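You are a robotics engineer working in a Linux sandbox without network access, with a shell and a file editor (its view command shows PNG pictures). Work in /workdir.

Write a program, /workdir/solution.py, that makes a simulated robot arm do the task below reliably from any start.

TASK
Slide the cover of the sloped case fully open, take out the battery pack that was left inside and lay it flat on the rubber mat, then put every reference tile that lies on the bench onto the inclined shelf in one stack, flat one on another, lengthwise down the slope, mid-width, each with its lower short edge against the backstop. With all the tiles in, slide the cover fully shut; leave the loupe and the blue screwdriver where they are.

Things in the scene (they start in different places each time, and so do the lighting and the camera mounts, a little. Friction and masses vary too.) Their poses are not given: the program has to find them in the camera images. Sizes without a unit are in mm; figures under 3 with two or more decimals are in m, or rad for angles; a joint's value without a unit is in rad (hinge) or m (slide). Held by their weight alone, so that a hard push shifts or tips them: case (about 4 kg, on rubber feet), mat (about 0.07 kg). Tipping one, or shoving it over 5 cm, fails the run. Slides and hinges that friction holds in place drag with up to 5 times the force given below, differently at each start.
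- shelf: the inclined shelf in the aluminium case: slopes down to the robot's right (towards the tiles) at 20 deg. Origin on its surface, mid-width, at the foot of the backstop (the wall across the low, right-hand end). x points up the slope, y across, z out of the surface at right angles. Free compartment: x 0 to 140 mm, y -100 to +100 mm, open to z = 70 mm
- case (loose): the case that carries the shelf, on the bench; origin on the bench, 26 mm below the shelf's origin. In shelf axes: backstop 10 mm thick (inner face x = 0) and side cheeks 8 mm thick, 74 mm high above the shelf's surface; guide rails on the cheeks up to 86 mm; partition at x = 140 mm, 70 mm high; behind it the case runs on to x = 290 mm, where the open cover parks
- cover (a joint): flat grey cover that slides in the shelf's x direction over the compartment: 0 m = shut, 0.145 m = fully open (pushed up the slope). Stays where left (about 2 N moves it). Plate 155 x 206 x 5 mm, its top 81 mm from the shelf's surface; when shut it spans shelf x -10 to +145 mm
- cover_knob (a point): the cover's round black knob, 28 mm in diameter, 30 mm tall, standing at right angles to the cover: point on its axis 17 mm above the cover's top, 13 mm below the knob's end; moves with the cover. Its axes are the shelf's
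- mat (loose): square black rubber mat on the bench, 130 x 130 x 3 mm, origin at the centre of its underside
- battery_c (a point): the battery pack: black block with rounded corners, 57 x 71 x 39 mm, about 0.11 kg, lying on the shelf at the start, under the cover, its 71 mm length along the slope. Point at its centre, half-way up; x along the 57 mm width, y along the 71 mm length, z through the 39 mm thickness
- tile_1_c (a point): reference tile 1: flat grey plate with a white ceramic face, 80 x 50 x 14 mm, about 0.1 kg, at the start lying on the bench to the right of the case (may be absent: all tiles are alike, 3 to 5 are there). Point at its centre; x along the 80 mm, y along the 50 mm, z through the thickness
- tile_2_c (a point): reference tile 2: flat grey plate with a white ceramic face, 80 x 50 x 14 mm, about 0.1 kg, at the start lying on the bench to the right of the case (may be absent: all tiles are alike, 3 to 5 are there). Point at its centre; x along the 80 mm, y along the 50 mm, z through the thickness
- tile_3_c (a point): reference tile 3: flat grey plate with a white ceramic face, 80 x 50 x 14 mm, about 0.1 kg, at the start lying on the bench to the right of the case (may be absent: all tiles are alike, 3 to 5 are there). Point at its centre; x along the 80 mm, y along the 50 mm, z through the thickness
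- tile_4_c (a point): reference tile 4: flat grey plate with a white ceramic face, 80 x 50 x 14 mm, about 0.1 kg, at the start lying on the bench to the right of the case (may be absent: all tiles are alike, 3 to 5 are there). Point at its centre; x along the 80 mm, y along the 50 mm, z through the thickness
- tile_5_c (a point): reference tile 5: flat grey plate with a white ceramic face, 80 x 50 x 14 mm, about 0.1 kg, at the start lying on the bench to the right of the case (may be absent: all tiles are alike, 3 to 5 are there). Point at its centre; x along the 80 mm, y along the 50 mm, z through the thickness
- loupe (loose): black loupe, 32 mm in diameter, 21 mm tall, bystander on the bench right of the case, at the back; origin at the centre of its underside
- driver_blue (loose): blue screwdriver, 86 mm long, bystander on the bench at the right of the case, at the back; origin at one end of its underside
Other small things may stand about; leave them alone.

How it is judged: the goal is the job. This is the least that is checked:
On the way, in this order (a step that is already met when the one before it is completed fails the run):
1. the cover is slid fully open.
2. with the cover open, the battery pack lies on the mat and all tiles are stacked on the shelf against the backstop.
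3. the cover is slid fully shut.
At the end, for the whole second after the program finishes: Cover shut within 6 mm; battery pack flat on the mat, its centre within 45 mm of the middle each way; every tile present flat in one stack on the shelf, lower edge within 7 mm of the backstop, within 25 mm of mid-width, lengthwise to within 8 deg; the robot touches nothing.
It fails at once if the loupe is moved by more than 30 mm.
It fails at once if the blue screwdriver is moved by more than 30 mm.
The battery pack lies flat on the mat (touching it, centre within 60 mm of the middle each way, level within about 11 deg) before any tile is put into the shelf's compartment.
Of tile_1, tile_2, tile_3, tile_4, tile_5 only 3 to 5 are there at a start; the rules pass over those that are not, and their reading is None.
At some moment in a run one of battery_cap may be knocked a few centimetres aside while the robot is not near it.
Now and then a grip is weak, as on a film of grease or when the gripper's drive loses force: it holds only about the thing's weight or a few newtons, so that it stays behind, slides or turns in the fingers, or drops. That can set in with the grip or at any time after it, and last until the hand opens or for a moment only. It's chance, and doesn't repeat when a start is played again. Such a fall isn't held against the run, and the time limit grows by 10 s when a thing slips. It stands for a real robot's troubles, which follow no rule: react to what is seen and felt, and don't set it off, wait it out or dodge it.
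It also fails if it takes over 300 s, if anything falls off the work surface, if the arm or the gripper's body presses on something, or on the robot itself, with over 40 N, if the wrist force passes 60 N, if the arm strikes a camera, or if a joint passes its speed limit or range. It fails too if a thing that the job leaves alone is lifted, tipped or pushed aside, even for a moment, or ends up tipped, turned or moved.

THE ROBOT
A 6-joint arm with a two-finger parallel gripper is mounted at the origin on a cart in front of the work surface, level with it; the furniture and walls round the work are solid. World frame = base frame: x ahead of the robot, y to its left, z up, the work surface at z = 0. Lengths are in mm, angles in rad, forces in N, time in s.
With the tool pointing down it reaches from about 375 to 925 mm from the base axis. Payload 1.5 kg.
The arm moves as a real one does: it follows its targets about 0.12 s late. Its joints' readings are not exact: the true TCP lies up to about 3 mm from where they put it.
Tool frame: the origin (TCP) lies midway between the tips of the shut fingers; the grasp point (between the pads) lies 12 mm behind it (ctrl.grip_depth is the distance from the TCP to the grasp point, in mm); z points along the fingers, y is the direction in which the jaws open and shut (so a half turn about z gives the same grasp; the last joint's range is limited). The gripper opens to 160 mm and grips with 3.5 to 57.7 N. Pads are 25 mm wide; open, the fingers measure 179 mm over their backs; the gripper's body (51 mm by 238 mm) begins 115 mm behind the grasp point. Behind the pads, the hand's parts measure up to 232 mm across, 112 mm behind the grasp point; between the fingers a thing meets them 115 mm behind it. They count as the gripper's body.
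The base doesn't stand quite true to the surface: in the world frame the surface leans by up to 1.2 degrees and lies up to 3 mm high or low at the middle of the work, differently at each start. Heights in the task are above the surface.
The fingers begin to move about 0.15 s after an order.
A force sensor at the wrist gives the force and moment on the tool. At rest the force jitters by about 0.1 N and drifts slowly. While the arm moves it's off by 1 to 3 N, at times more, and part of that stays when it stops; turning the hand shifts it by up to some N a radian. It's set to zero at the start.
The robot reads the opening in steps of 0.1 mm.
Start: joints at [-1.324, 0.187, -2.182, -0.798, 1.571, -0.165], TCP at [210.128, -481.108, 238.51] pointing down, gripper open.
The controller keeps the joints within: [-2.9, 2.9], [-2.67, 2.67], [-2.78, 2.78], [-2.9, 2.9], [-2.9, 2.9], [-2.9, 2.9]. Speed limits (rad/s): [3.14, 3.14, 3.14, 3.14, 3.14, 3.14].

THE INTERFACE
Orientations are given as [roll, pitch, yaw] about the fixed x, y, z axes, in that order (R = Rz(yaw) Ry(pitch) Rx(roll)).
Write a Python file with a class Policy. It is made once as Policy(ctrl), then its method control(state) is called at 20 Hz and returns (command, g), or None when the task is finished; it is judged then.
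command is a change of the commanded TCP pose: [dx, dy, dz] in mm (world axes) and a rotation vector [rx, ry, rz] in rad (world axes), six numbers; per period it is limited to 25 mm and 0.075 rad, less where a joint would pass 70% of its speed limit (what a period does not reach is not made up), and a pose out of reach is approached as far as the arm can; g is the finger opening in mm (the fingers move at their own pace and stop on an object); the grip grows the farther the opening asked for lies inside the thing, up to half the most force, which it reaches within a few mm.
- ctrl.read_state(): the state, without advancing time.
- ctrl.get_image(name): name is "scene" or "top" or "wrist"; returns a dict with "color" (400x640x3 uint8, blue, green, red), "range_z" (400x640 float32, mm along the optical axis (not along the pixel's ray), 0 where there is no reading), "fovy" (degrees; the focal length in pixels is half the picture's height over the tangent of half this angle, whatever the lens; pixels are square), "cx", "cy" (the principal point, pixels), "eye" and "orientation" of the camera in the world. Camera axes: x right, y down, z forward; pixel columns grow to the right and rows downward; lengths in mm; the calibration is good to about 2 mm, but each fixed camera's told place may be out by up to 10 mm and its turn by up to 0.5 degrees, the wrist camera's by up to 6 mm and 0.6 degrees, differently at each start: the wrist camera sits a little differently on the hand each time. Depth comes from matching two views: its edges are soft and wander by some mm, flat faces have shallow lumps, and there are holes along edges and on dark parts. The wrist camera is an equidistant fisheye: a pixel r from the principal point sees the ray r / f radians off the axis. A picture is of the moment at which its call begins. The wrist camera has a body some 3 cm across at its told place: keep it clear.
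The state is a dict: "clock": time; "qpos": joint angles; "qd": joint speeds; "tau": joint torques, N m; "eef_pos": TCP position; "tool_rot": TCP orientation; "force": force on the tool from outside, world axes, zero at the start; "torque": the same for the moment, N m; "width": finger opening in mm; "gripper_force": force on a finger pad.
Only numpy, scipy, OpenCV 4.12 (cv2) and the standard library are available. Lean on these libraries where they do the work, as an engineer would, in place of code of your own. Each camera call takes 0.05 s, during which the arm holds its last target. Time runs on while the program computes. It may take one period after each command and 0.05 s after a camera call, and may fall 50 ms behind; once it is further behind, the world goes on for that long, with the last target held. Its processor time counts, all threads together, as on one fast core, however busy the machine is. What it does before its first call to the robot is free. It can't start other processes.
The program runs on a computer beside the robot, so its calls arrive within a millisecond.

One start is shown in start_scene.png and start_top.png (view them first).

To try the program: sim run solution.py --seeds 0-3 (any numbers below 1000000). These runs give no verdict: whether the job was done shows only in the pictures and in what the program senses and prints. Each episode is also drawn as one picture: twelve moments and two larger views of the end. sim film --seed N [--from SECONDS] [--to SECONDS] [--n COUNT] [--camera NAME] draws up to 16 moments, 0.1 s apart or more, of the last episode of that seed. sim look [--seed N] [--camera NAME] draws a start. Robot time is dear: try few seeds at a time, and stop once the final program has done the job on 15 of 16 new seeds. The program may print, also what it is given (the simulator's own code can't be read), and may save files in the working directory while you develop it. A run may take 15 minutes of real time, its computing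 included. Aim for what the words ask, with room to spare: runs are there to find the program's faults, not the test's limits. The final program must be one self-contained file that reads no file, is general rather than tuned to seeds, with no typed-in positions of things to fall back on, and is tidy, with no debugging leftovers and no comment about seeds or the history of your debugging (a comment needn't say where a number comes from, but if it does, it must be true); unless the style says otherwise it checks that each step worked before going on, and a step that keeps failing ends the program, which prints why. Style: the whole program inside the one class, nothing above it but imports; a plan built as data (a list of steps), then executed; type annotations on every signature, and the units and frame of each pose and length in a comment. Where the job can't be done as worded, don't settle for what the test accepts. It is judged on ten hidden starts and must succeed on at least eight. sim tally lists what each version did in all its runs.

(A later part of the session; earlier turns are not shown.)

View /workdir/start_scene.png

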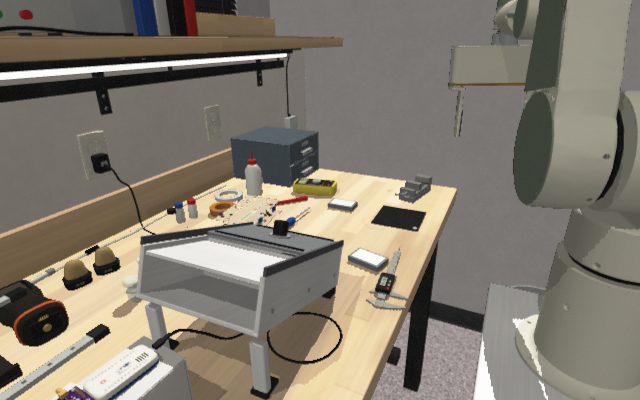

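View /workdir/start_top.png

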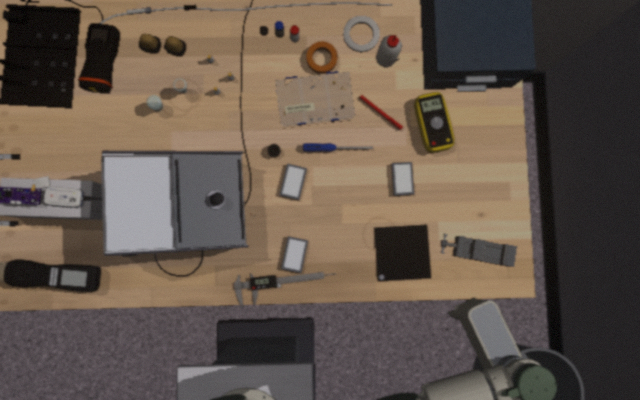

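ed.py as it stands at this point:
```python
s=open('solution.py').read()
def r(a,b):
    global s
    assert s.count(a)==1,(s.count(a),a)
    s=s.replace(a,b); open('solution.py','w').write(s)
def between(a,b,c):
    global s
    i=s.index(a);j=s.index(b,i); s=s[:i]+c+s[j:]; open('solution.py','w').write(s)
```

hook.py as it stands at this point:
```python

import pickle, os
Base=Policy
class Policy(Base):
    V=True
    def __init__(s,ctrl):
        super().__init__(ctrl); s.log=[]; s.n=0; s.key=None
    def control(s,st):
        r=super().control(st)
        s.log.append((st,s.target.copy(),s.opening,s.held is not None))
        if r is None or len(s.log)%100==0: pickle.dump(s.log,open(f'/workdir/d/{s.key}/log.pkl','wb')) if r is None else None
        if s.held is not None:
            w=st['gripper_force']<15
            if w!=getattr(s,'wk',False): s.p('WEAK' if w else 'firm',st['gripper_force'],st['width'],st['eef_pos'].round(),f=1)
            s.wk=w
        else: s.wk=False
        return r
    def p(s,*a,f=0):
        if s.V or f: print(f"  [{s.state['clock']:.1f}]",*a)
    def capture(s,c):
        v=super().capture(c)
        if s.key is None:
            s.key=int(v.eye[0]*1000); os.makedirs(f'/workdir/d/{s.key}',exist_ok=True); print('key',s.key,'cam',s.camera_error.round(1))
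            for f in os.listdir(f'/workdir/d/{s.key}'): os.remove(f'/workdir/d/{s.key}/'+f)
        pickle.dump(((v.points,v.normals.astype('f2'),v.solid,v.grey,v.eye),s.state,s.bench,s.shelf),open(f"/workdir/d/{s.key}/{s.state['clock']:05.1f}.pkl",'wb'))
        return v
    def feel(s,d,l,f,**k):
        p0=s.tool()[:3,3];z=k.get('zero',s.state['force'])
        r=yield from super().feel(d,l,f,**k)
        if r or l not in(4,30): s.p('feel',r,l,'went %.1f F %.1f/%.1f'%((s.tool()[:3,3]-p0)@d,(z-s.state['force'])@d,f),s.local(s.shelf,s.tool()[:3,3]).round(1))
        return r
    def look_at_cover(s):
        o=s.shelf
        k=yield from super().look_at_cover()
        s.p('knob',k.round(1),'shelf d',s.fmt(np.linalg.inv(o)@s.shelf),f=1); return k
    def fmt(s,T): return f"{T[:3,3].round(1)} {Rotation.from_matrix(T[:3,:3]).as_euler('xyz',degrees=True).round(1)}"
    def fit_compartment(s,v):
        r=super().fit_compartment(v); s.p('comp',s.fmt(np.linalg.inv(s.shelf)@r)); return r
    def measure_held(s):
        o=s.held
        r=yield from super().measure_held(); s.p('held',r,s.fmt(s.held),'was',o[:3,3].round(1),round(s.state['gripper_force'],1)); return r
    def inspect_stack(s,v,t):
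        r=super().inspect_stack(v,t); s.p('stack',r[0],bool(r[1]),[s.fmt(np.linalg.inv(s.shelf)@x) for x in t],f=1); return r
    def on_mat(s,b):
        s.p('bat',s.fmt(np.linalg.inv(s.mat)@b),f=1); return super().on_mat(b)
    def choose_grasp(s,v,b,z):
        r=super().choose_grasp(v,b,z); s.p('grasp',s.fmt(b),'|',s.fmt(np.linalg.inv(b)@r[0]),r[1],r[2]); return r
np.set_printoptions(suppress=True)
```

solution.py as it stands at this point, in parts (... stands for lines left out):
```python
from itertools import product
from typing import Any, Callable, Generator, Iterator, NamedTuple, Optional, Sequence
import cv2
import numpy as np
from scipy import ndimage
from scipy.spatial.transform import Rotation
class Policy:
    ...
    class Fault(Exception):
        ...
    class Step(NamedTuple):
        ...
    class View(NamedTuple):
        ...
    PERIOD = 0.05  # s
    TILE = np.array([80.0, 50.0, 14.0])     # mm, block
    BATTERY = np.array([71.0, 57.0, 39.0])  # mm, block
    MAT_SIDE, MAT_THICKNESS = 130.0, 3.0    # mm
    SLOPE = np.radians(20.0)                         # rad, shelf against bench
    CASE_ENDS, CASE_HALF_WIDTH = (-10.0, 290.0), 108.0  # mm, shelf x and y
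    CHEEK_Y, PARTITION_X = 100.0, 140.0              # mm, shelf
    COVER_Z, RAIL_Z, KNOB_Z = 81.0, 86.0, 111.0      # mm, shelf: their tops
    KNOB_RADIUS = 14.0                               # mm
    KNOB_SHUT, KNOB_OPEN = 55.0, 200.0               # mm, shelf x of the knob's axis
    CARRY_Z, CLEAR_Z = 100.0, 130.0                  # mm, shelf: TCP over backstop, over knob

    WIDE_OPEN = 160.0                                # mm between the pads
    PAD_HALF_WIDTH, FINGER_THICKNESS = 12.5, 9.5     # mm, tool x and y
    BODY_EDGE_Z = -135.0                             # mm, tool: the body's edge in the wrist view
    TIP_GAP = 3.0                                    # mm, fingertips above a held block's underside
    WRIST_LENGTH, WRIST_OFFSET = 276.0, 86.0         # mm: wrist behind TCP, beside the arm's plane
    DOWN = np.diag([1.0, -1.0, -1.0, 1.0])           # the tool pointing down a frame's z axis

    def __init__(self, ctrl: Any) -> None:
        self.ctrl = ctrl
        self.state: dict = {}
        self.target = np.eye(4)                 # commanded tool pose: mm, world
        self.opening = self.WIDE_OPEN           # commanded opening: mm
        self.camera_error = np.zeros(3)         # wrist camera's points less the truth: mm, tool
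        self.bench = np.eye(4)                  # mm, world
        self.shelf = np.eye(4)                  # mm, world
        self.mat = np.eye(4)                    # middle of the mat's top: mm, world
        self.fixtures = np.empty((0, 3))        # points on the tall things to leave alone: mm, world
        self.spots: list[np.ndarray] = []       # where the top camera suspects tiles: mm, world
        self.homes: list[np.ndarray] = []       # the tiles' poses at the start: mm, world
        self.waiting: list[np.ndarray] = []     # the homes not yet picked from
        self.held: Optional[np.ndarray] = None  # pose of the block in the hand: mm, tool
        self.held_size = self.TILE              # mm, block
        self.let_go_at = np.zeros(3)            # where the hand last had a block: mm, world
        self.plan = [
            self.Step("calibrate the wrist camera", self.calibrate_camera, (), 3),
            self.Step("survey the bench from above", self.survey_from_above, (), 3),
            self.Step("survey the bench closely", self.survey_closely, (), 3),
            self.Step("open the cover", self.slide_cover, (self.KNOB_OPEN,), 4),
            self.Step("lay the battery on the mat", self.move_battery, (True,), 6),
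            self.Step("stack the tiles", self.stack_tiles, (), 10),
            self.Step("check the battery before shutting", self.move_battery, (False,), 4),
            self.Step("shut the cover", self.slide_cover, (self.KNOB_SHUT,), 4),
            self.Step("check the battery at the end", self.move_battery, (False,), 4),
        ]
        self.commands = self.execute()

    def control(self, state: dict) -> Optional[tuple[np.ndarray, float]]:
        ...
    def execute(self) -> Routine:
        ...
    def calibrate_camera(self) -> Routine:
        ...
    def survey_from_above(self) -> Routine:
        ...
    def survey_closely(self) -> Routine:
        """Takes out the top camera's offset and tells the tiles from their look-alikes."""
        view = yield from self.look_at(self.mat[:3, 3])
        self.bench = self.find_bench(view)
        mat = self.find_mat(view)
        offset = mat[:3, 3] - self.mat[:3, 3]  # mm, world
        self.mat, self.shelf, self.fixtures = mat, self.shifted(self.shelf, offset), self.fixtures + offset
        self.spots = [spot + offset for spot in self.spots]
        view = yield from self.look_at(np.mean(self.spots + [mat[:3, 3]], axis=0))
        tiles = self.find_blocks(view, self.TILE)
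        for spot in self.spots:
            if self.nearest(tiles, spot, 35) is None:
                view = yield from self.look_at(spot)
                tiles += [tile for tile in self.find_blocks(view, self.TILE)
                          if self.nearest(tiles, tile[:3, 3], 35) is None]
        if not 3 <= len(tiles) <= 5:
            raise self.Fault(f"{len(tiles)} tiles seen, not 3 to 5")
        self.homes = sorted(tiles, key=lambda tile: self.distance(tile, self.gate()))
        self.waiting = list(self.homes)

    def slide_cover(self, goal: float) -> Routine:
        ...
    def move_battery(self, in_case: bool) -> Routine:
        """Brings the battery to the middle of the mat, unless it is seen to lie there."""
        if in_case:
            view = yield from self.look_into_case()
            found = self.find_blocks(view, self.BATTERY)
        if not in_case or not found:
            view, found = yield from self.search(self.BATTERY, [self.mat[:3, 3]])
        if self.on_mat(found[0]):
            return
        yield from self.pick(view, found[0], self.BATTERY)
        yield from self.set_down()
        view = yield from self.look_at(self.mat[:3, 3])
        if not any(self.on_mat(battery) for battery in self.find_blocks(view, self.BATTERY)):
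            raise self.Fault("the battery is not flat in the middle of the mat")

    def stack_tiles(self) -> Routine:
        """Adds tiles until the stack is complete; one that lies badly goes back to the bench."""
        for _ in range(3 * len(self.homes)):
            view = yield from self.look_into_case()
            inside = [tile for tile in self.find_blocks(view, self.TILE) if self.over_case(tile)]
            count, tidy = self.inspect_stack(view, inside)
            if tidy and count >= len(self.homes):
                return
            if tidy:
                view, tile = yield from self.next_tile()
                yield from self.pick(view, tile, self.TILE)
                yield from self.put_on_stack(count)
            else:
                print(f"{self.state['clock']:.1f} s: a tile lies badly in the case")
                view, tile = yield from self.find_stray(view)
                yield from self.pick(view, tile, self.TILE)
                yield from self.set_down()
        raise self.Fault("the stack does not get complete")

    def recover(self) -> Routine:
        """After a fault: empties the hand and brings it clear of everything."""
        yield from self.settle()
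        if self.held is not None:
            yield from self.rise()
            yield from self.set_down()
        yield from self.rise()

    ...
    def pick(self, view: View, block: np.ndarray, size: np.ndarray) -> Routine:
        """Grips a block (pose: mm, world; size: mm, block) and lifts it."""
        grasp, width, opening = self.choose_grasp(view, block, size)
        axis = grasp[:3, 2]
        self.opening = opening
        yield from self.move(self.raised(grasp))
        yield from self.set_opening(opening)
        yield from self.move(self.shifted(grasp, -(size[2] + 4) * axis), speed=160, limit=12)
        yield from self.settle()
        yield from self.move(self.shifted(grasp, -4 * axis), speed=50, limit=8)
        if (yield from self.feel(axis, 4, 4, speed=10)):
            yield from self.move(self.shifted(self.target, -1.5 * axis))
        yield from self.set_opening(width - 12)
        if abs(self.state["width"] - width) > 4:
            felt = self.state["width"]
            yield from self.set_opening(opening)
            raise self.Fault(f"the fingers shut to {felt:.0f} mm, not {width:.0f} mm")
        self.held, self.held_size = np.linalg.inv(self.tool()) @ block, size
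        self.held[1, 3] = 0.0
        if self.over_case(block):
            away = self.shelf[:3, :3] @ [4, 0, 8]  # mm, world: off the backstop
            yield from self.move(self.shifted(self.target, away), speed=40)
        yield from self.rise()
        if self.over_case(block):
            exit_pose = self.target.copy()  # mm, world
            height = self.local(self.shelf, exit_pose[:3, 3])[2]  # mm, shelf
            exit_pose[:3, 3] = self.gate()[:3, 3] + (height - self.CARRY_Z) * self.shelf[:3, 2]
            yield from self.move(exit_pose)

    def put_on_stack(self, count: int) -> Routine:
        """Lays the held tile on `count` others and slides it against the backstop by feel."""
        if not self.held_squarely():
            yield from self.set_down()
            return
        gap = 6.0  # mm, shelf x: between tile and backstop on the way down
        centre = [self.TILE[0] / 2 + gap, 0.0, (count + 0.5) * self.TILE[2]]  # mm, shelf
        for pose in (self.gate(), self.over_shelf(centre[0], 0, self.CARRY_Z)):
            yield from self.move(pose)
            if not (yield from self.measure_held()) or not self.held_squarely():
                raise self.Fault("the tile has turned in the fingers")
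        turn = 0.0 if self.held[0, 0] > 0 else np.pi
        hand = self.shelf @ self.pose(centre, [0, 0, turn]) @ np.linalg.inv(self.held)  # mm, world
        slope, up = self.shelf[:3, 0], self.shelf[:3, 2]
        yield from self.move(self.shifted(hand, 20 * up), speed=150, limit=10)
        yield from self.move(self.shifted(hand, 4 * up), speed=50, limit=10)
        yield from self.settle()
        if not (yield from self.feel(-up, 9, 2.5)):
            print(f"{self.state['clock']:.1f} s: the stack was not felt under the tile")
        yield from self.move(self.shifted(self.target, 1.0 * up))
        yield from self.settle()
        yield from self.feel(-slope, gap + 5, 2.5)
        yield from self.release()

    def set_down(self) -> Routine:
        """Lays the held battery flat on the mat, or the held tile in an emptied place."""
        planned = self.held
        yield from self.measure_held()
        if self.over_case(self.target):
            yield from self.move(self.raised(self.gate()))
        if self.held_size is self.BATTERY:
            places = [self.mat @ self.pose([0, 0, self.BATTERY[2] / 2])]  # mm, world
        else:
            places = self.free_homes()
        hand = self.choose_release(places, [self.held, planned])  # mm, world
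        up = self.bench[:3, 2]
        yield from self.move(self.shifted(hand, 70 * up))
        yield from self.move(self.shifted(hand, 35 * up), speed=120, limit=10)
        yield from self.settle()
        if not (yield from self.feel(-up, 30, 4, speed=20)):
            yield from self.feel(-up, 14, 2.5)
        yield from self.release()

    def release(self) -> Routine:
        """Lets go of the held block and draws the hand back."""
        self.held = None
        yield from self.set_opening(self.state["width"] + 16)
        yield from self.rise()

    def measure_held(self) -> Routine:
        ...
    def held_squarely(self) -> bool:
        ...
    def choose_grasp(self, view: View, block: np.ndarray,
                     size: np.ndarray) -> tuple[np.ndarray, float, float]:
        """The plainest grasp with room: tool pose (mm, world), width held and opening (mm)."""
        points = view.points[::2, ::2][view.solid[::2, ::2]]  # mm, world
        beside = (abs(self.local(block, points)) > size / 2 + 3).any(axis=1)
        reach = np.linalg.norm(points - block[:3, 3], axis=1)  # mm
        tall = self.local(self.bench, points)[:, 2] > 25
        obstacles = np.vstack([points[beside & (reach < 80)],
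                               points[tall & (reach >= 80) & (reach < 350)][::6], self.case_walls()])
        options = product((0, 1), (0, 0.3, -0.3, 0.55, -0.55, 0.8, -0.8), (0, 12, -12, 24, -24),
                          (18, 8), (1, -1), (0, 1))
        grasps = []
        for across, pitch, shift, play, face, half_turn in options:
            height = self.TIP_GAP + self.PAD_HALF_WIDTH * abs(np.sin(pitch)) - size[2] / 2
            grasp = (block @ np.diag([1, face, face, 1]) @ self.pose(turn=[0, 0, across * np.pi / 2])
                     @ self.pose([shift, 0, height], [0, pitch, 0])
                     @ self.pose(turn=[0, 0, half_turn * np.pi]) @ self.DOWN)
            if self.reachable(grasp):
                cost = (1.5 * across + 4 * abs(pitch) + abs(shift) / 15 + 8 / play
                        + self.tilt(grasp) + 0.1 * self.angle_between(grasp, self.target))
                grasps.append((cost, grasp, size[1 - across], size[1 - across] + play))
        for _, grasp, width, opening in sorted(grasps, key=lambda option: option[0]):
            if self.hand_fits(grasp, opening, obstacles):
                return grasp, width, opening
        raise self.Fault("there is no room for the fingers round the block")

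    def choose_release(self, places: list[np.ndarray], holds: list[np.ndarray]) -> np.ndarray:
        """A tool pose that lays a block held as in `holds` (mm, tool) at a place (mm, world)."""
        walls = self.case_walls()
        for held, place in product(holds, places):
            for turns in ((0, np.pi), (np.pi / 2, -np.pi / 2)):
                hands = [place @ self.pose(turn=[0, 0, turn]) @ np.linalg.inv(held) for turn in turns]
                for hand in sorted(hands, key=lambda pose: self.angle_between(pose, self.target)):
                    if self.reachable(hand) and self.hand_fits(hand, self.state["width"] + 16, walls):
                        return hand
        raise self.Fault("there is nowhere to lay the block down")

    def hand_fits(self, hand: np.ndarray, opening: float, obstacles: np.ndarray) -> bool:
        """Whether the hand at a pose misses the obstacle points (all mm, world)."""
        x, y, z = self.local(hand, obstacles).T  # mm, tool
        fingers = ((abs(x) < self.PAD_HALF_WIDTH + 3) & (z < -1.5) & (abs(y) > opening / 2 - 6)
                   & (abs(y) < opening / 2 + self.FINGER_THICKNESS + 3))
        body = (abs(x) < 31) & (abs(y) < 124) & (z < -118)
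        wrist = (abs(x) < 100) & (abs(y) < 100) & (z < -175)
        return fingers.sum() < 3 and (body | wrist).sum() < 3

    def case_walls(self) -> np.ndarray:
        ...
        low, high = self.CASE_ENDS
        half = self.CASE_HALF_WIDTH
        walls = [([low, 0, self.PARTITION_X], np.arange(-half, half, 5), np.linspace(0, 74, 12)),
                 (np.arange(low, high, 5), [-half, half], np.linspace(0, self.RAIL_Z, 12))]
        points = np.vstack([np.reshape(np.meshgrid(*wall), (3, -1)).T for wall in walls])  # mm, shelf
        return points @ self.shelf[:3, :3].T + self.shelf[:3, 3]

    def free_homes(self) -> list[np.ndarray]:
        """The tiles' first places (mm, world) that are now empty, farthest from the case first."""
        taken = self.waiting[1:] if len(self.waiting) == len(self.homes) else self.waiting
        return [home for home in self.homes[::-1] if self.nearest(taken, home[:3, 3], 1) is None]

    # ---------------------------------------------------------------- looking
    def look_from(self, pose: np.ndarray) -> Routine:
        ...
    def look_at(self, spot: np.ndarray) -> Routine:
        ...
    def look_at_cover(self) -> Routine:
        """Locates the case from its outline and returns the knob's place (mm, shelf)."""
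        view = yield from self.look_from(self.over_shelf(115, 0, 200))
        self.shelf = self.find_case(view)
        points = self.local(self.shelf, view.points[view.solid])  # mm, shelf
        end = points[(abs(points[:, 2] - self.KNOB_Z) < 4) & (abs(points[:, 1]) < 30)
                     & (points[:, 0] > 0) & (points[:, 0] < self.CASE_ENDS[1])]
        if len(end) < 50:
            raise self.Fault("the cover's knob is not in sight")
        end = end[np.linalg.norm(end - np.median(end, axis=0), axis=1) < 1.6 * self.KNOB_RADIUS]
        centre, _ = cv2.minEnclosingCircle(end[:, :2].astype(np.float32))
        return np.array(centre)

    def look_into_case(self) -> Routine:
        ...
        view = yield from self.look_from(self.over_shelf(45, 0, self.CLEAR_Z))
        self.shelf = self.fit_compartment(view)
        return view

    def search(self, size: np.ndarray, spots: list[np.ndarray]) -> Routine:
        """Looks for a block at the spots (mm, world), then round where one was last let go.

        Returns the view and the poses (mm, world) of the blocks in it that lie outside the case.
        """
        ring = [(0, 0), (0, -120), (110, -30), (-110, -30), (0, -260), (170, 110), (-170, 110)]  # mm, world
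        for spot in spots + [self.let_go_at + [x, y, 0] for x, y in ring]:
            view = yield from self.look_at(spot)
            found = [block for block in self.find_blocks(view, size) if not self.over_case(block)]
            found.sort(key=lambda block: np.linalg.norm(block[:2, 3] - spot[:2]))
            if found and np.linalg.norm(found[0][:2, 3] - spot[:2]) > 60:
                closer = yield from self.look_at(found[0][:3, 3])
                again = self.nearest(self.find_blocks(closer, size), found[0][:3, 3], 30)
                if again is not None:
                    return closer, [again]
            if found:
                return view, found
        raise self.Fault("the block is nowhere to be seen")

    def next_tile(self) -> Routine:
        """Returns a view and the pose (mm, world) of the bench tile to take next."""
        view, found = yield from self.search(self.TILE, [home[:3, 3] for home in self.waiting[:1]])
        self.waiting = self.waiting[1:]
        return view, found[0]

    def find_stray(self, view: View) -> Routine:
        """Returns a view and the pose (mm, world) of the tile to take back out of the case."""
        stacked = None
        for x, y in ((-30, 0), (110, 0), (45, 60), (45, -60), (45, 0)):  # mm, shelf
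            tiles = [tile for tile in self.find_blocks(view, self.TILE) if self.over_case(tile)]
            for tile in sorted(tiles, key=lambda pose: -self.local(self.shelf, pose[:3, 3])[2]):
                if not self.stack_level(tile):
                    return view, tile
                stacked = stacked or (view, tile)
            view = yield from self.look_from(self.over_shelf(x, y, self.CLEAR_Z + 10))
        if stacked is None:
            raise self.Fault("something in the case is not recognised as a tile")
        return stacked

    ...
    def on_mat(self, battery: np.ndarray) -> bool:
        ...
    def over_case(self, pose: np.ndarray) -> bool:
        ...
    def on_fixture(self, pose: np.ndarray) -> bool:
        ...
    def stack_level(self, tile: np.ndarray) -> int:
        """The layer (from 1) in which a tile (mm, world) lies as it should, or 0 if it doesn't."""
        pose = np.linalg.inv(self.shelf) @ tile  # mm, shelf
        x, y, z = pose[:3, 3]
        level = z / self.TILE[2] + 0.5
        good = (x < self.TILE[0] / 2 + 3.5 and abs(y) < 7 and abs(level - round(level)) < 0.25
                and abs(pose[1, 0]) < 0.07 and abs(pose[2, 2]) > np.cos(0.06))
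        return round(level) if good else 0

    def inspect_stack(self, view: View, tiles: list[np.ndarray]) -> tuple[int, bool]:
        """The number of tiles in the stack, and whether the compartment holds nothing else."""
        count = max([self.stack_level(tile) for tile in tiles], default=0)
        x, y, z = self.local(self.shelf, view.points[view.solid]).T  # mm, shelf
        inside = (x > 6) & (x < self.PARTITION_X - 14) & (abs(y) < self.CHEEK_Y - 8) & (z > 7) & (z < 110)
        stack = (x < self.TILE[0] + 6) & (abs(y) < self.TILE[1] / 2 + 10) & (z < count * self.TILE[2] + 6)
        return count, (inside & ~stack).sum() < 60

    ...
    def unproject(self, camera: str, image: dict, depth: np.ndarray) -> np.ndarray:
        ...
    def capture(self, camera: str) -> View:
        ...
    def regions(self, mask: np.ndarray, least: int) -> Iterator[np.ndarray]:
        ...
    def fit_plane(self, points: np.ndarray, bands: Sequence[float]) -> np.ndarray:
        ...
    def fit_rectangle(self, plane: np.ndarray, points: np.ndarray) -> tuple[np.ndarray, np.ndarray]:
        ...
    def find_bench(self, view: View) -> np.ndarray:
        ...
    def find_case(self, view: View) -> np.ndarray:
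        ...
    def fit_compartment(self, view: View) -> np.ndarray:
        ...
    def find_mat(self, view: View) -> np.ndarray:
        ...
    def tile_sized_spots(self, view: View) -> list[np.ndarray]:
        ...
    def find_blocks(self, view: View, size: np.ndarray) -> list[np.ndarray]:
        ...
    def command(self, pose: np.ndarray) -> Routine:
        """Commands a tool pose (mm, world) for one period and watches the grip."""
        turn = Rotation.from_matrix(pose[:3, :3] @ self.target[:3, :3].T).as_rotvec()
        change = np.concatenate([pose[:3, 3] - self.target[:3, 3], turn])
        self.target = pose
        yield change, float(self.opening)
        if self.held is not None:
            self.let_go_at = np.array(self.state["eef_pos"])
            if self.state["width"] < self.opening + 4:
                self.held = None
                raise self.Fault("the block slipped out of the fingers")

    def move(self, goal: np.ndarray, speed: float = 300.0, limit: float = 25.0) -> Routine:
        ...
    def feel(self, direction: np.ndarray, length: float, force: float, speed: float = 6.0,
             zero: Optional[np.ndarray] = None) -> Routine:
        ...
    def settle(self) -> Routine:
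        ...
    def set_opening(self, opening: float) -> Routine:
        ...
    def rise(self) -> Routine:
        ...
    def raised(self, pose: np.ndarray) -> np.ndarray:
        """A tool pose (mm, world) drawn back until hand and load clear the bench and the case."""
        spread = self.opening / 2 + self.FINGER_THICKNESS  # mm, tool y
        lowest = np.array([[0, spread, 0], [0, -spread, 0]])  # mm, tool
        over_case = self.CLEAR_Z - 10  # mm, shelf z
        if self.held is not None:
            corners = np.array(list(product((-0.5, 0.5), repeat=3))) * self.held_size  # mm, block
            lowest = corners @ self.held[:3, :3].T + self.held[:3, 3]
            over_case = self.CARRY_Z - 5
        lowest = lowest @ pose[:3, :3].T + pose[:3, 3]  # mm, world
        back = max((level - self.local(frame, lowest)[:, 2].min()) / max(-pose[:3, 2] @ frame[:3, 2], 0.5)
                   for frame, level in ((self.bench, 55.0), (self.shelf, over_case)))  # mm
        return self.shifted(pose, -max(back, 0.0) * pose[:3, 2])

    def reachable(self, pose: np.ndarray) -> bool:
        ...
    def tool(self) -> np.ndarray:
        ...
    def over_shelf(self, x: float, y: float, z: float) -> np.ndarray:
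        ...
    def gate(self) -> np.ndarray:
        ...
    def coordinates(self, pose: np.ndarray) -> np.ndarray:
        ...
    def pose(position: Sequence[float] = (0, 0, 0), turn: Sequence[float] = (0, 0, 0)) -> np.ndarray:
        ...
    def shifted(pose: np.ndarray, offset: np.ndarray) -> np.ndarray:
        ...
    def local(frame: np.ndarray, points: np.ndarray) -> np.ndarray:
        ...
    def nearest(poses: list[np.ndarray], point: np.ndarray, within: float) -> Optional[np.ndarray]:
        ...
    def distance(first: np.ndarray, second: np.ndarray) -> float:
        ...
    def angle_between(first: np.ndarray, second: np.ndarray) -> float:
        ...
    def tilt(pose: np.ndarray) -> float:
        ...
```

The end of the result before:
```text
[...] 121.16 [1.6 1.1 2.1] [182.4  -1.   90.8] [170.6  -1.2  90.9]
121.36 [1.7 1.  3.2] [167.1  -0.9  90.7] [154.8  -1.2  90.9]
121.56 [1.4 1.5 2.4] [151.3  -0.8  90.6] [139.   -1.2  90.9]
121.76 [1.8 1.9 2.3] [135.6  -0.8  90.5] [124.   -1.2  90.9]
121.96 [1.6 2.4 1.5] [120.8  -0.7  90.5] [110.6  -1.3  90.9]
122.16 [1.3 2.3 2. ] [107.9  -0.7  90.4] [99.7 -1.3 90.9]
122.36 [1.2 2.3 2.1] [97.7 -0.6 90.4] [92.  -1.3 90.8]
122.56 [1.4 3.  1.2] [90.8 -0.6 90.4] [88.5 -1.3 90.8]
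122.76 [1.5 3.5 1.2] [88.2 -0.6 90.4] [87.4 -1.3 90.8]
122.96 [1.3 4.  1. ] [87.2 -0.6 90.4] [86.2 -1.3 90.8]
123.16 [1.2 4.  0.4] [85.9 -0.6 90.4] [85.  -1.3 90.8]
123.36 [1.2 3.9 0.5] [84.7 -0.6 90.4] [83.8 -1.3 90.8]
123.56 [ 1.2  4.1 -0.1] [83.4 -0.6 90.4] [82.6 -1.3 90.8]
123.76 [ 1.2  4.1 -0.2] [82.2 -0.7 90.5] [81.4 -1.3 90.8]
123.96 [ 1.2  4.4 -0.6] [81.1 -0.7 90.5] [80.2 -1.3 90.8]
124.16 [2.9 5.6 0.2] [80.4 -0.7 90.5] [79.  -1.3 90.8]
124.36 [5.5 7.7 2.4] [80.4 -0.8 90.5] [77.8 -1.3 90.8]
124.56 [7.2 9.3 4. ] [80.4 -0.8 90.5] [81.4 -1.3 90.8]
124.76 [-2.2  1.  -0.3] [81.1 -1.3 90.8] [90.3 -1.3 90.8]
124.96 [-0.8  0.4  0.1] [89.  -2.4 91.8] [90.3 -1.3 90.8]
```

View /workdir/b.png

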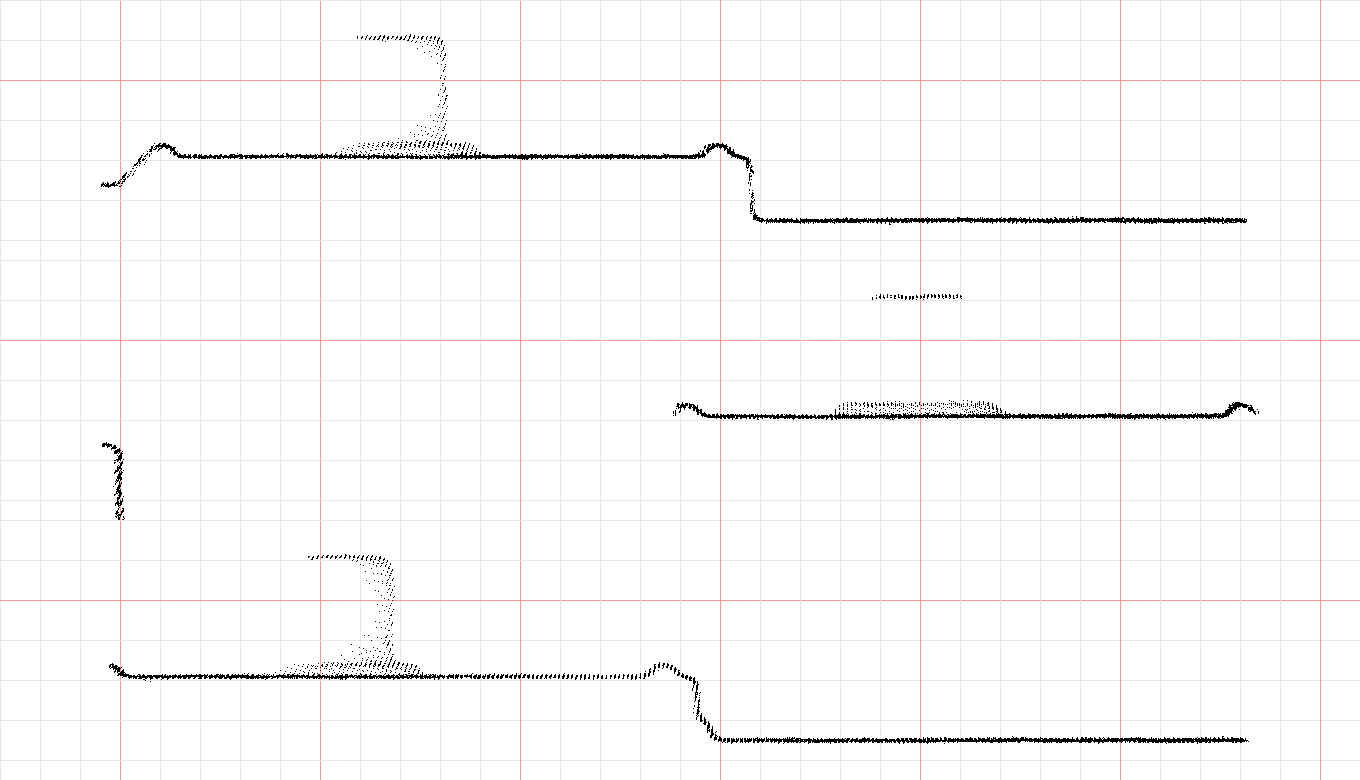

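```bash
cd /workdir; python3 - <<'E'
from ed import *
r('''view.points[view.solid])  # mm, shelf
        end = points[(abs(points[:, 2] - self.KNOB_Z) < 4)''','''view.points.reshape(-1, 3))  # mm, shelf
        end = points[(abs(points[:, 2] - self.KNOB_Z) < 3)''')
r('''    TIP_GAP = 3.0                                    # mm, fingertips above a held block's underside
''','')
r('''        grasps = []
''','''        tip_gap = 0.2 * size[2]  # mm, block z: the fingertips above its underside
        grasps = []
''')
r("self.TIP_GAP +","tip_gap +")
r("self.waiting: list[np.ndarray] = []     # the homes not yet picked from\n        ","")
r("# where the top camera suspects tiles: mm, world","# where tiles are expected on the bench: mm, world")
r("        self.waiting = list(self.homes)\n","        self.spots = [home[:3, 3] for home in self.homes]\n")
r("        if not 3 <= len(tiles)","        if not 3 <= len(tiles)")
r('''        tiles = self.find_blocks(view, self.TILE)
        for spot in self.spots:
            if self.nearest(tiles, spot, 35) is None:
                view = yield from self.look_at(spot)
                tiles += [tile for tile in self.find_blocks(view, self.TILE)
''','''        tiles = self.find_blocks(view, self.TILE)
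        for spot in self.spots:
            if self.nearest(tiles, spot, 35) is None:
                closer = yield from self.look_at(spot)
                tiles += [tile for tile in self.find_blocks(closer, self.TILE)
''')
r('''        self.spots = [home[:3, 3] for home in self.homes]
''','''        self.spots = [home[:3, 3] for home in self.homes]
        self.clutter = view.points[view.solid & (self.local(self.bench, view.points)[..., 2] > 4)][::2]
        for home in self.homes:
            self.clutter = self.clutter[(abs(self.local(home, self.clutter)) > self.TILE / 2 + 10).any(axis=1)]
''')
r('''        self.spots: list''','''        self.clutter = np.empty((0, 3))         # points on all that lies round the tiles: mm, world
        self.spots: list''')
r("        walls = self.case_walls()\n","        obstacles = np.vstack([self.case_walls(), self.clutter])  # mm, world\n")
r('''self.state["width"] + 16, walls):''','''self.state["width"] + 16, obstacles):''')
between('    def free_homes(','    # ------','')
r('''            places = self.free_homes()
''','''            places = [home for home in self.homes[::-1]
                      if all(np.linalg.norm((home[:3, 3] - spot)[:2]) > 70 for spot in self.spots)]
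''')
r('''            yield from self.feel(-up, 14, 2.5)
        yield from self.release()
''','''            yield from self.feel(-up, 14, 2.5)
        yield from self.release()
''')
r('''        self.held = None
        yield from self.set_opening(self.state["width"] + 16)
        yield from self.rise()
''','''        self.note_empty_hand()
        yield from self.set_opening(self.state["width"] + 16)
        yield from self.rise()

    def note_empty_hand(self) -> None:
        """Remembers where the held block left the hand, so as to look for it there first."""
        self.held = None
        self.let_go_at = self.tool()[:3, 3]
        if self.held_size is self.TILE and not self.over_case(self.tool()):
            self.spots.insert(0, self.let_go_at)
''')
between('''        if self.held is not None:
            self.let_go_at''','    def move(','''        if self.held is not None and self.state["width"] < self.opening + 4:
            self.note_empty_hand()
            raise self.Fault("the block slipped out of the fingers")

''')
between('        ring = [','    def find_stray','''        ring = [(0, 0), (0, -130), (130, 0), (-130, 0), (0, 130), (0, -280), (170, 110), (-170, 110)]  # mm, world
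        for spot in spots + [self.let_go_at + [x, y, 0] for x, y in ring]:
            view = yield from self.look_at(spot)
            found = [block for block in self.find_blocks(view, size) if not self.over_case(block)]
            if not found:
                continue
            closest = min(found, key=lambda pose: np.linalg.norm(pose[:2, 3] - spot[:2]))
            block = max((pose for pose in found if self.distance(pose, closest) < size[0]),
                        key=lambda pose: pose[2, 3])
            if np.linalg.norm(block[:2, 3] - spot[:2]) > 60:
                closer = yield from self.look_at(block[:3, 3])
                again = self.nearest(self.find_blocks(closer, size), block[:3, 3], 30)
                if again is not None:
                    return closer, again
            return view, block
        raise self.Fault("the block is nowhere to be seen")

    def next_tile(self) -> Routine:
        """Returns a view and the pose (mm, world) of the bench tile to take next."""
        view, tile = yield from self.search(self.TILE, self.spots[:1])
        self.spots = [spot for spot in self.spots[1:] if np.linalg.norm(tile[:2, 3] - spot[:2]) > 20]
        return view, tile

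''')
r("Returns the view and the poses (mm, world) of the blocks in it that lie outside the case.","Returns a view and the pose (mm, world) of a block outside the case: of a heap, the top one.")
between('''        if in_case:
''','''        yield from self.set_down()
        view = yield from self.look_at(self.mat''','''        battery = None  # mm, world
        if in_case:
            view = yield from self.look_into_case()
            battery = next(filter(self.over_case, self.find_blocks(view, self.BATTERY)), None)
        if battery is None:
            view, battery = yield from self.search(self.BATTERY, [self.mat[:3, 3]])
        if self.on_mat(battery):
            return
        yield from self.pick(view, battery, self.BATTERY)
''')
between('''        """Adds tiles until''','''        raise self.Fault("the stack does not''','''        """Adds tiles until the stack is complete.

        A tile that lies badly is laid again once; after that it goes back to the bench.
        """
        for _ in range(3 * len(self.homes)):
            view = yield from self.look_into_case()
            count, tidy = self.inspect_stack(view)
            if tidy and count >= len(self.homes):
                return
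            if tidy:
                self.sound_layers = count
                view, tile = yield from self.next_tile()
            else:
                print(f"{self.state['clock']:.1f} s: a tile lies badly in the case")
                count, self.sound_layers = self.sound_layers, None
                view, tile = yield from self.find_stray(view)
            yield from self.pick(view, tile, self.TILE)
            if count is not None and self.held_squarely() and not self.stack_level(tile):
                yield from self.put_on_stack(count)
            else:
                yield from self.set_down()
''')
r('''        self.let_go_at = np.zeros(3)''','''        self.sound_layers: Optional[int] = None  # tiles known to lie well in the stack
        self.let_go_at = np.zeros(3)''')
r("def inspect_stack(self, view: View, tiles: list[np.ndarray])","def inspect_stack(self, view: View)")
r("for tile in tiles], default=0)","for tile in self.find_blocks(view, self.TILE)], default=0)")
r("good = (x < self.TILE[0] / 2 + 3.5 and","good = (abs(x - self.TILE[0] / 2) < 3.5 and")
between('''        if self.over_case(block):
            exit_pose''','''
    def put_on_stack''','')
r('''        if not self.held_squarely():
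            yield from self.set_down()
            return
''','')
r('''        for pose in (self.gate(), self.over_shelf(centre[0], 0, self.CARRY_Z)):
''','''        route = [] if self.over_case(self.target) else [self.gate()]  # mm, world
        for pose in route + [self.over_shelf(centre[0], 0, self.CARRY_Z)]:
''')
r('''        planned = self.held
        yield from self.measure_held()
        if self.over_case(self.target):
            yield from self.move(self.raised(self.gate()))
''','''        yield from self.measure_held()
        if self.over_case(self.target):
            yield from self.rise()
            yield from self.move(self.raised(self.shifted(self.target, (self.gate() - self.target)[:3, 3])))
''')
r('''        hand = self.choose_release(places, [self.held, planned])  # mm, world
        up = self.bench[:3, 2]
        yield from self.move(self.shifted(hand, 70 * up))
        yield from self.move(self.shifted(hand, 35 * up), speed=120, limit=10)
        yield from self.settle()
        if not (yield from self.feel(-up, 30, 4, speed=20)):
            yield from self.feel(-up, 14, 2.5)
''','''        up = self.bench[:3, 2]
        yield from self.move(self.shifted(self.choose_release(places), 55 * up))
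        above = 8 if (yield from self.measure_held()) else 40  # mm, bench z: where feeling begins
        yield from self.move(self.shifted(self.choose_release(places), above * up), speed=70, limit=10)
        yield from self.settle()
        yield from self.feel(-up, above + 8, 2.5, speed=8)
''')
between('    def choose_release','    def hand_fits','''    def choose_release(self, places: list[np.ndarray]) -> np.ndarray:
        """A tool pose (mm, world) that lays the held block at one of the places (mm, world).

        A block that has turned too far to be laid flat is lowered as if it had not, and topples.
        """
        obstacles = np.vstack([self.case_walls(), self.clutter])  # mm, world
        for held, place in product((self.held, self.gripped), places):
            for turns in ((0, np.pi), (np.pi / 2, -np.pi / 2)):
                hands = [place @ self.pose(turn=[0, 0, turn]) @ np.linalg.inv(held) for turn in turns]
                for hand in sorted(hands, key=lambda pose: self.angle_between(pose, self.target)):
                    sunk = -self.local(place, self.load_corners(hand))[:, 2].min() - self.held_size[2] / 2
                    hand = self.shifted(hand, sunk * place[:3, 2])
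                    if self.reachable(hand) and self.hand_fits(hand, self.state["width"] + 16, obstacles):
                        return hand
        raise self.Fault("there is nowhere to lay the block down")

    def load_corners(self, hand: np.ndarray) -> np.ndarray:
        """The corners (mm, world) of the held block with the tool at a pose (mm, world)."""
        block = hand @ self.held  # mm, world
        return (np.array(list(product((-0.5, 0.5), repeat=3))) * self.held_size) @ block[:3, :3].T + block[:3, 3]

''')
between("        lowest = np.array([[0, spread","        back = max(",'''        lowest = pose[:3, 3] + np.outer([spread, -spread], pose[:3, 1])  # mm, world
        over_case = self.CLEAR_Z - 10  # mm, shelf z
        if self.held is not None:
            lowest, over_case = self.load_corners(pose), self.CARRY_Z - 5
''')
r('''        self.held[1, 3] = 0.0
''','''        self.held[1, 3] = 0.0
        self.gripped = self.held
''')
r('''        self.held_size = self.TILE  ''','''        self.gripped = np.eye(4)                # the same when it was gripped: mm, tool
        self.held_size = self.TILE  ''')
E
python3 - <<'E'
h=open('/workdir/hook.py').read()
h=h.replace("def inspect_stack(s,v,t):\n        r=super().inspect_stack(v,t);","def inspect_stack(s,v):\n        r=super().inspect_stack(v);t=list(filter(s.over_case,s.find_blocks(v,s.TILE)));").replace("V=True","V=False")
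open('/workdir/hook.py','w').write(h)
E
cat solution.py hook.py > dev.py && sim run dev.py --seeds 0-3
```

```text
seed 0: ran (120.67 s, 1.23 s of it while the program computed)
  peaks (forces smoothed over 0.04 s; joint_speed as a share of its limit): {'wrist_N': 17.56, 'joint_speed': 0.43}
  printed:
    0.0 s: calibrate the wrist camera: done
    key 432846 cam [-3.6  2.  -2.7]
    0.3 s: survey the bench from above: done
    3.5 s: survey the bench closely: done
      [5.9] knob [70.5  0.6] shelf d [ 3.4  4.9 -1.6] [ 0.6 -0.5  0.7]
      [15.9] knob [199.7  -0.3] shelf d [ 1.1  0.2 -0.1] [-0. -0.  0.]
    15.9 s: open the cover: done
      [17.2] bat [ -88.4 -429.4   49.6] [  2.3 -20.3 -82.9]
      [37.2] bat [ 0.7 -2.2 18.5] [ 0.6 -0.9  1.7]
    37.2 s: lay the battery on the mat: done
      [39.8] stack 0 True []
      [56.3] stack 1 True ['[39.8  0.5  7.2] [-0.   0.  -1.1]']
      [72.6] stack 2 True ['[39.2 -0.2 21.2] [-0.1 -0.  -1.1]']
      [88.4] stack 3 True ['[39.3  0.5 35.2] [-0.1  0.1 -0.8]']
    88.4 s: stack the tiles: done
      [92.1] bat [-25.   56.6  19.1] [  1.1  -0.9 -23.2]
      [103.5] bat [-0.2 -2.  18.7] [ 0.7 -0.9 -0.3]
    103.5 s: check the battery before shutting: done
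      [106.3] knob [200.3   0.2] shelf d [ 0.1  0.3 -0.3] [ 0.   0.  -0.2]
      [116.3] knob [55.1  0.4] shelf d [ 0.1 -0.6  0.1] [0.  0.  0.1]
    116.3 s: shut the cover: done
      [119.1] bat [-0.5 -1.5 18.7] [ 0.8 -0.9  0.3]
    119.1 s: check the battery at the end: done
seed 1: ran (28.85 s, 0.5 s of it while the program computed)
  peaks (forces smoothed over 0.04 s; joint_speed as a share of its limit): {'wrist_N': 16.21, 'joint_speed': 0.31}
  printed:
    0.0 s: calibrate the wrist camera: done
    key 450523 cam [-2.5 -3.5 -2.4]
    0.3 s: survey the bench from above: done
    3.5 s: survey the bench closely: done
      [5.9] knob [67.5  0.5] shelf d [ 0.   1.9 -1.6] [0.4 1.  0.5]
      [16.0] knob [200.1  -0.1] shelf d [0.5 0.  0. ] [0. 0. 0.]
    16.0 s: open the cover: done
      [17.2] bat [-111.5 -443.    51.5] [  1.1 -20.8 -82.9]
    23.8 s: lay the battery on the mat: try 1: there is nowhere to lay the block down
    24.3 s: lay the battery on the mat: try 2: there is nowhere to lay the block down
    25.0 s: lay the battery on the mat: try 3: there is nowhere to lay the block down
    25.8 s: lay the battery on the mat: try 4: there is nowhere to lay the block down
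    26.6 s: lay the battery on the mat: try 5: there is nowhere to lay the block down
    27.3 s: lay the battery on the mat: try 6: there is nowhere to lay the block down
    Stopping: could not lay the battery on the mat in 6 tries.
seed 2: ran (128.32 s, 1.57 s of it while the program computed)
  peaks (forces smoothed over 0.04 s; joint_speed as a share of its limit): {'wrist_N': 18.86, 'joint_speed': 0.46}
  printed:
    0.0 s: calibrate the wrist camera: done
    key 411890 cam [-4.5  1.5 -0.4]
    0.3 s: survey the bench from above: done
    3.6 s: survey the bench closely: done
      [5.8] knob [61.  -0.6] shelf d [ 1.8  1.6 -0.7] [-0.4  1.2  0.5]
      [16.0] knob [200.    1.1] shelf d [-0.4 -1.2  0.1] [ 0.  -0.   0.2]
    16.0 s: open the cover: done
      [17.3] bat [422.6 -92.6  54.9] [  1.9 -21.   -4.9]
      [31.2] bat [ 0.  -1.3 18.6] [ 1.7 -0.9  0.9]
    31.2 s: lay the battery on the mat: done
      [33.7] stack 0 True []
      [49.7] stack 1 True ['[39.2 -1.4  7.2] [ 0.   0.1 -0.8]']
      [65.9] stack 2 True ['[39.7 -1.  21.2] [-0.1  0.1 -0.3]']
      [81.4] stack 3 True ['[39.7 -0.3 35.2] [-0.   0.   0.3]']
      [87.4] WEAK 7.334913611412048 49.946 [ 436. -250.   54.]
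      [87.5] firm 28.85048657655716 49.72 [ 436. -249.   55.]
      [96.3] stack 4 True ['[39.7  0.  49.2] [-0.1  0.  -0.2]']
    96.3 s: stack the tiles: done
      [98.9] bat [-27.5 -51.6  18.7] [ 1.1 -0.9 -7.8]
      [110.8] bat [ 1.5 -2.  18.6] [ 1.6 -0.9  0.8]
    110.8 s: check the battery before shutting: done
      [113.6] knob [199.6   0.9] shelf d [-0.1 -0.6 -0.4] [ 0.  -0.  -0.1]
      [124.0] knob [55.6 -0.3] shelf d [-0.1  0.2 -0. ] [-0.  0.  0.]
    124.0 s: shut the cover: done
      [126.8] bat [ 0.7 -2.2 18.6] [ 1.7 -0.8 -0.1]
    126.8 s: check the battery at the end: done
seed 3: ran (116.66 s, 1.11 s of it while the program computed)
  peaks (forces smoothed over 0.04 s; joint_speed as a share of its limit): {'wrist_N': 12.55, 'joint_speed': 0.45}
  printed:
    0.0 s: calibrate the wrist camera: done
    key 403280 cam [ 0.   0.4 -3.7]
    0.3 s: survey the bench from above: done
    3.6 s: survey the bench closely: done
      [5.9] knob [70.3 -0.2] shelf d [-3.8  3.7  5. ] [ 0.9 -0.1 -0.2]
      [15.7] knob [200.3   0.1] shelf d [ 1.4 -0.2  0.1] [-0.   0.   0.1]
    15.7 s: open the cover: done
      [16.9] bat [419.2 -96.2  51.4] [  1.8 -20.5   1.8]
      [33.1] bat [-0.6  0.9 18.9] [-0.2  1.  -2.2]
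    33.1 s: lay the battery on the mat: done
      [35.5] stack 0 True []
      [51.6] stack 1 True ['[39.6 -0.1  7.2] [-0.2 -0.1  0.9]']
      [67.6] stack 2 True ['[39.8 -0.3 21.3] [-0.1 -0.   0.9]']
      [83.4] stack 3 True ['[39.9 -0.2 35.3] [-0.1 -0.1 -0. ]']
    83.4 s: stack the tiles: done
      [86.0] bat [-10.8  56.9  19. ] [  0.4   0.9 -35.3]
      [99.8] bat [ 1.2 -0.9 19. ] [ 1.5 -0.7 -2.1]
    99.8 s: check the battery before shutting: done
      [102.5] knob [200.7   0. ] shelf d [-0.3 -0.2 -0.2] [ 0. -0. -0.]
      [112.4] knob [56.2 -0. ] shelf d [-0.8  0.4 -0.1] [-0.  -0.  -0.2]
    112.4 s: shut the cover: done
      [115.1] bat [ 1.1 -0.8 19. ] [ 1.6 -0.7 -3.3]
    115.1 s: check the battery at the end: done
seed 0 drawn, picture: /workdir/pics/film_17_0.png
seed 1 drawn, picture: /workdir/pics/film_17_1.png
seed 2 drawn, picture: /workdir/pics/film_17_2.png
seed 3 drawn, picture: /workdir/pics/film_17_3.png
4 run
```

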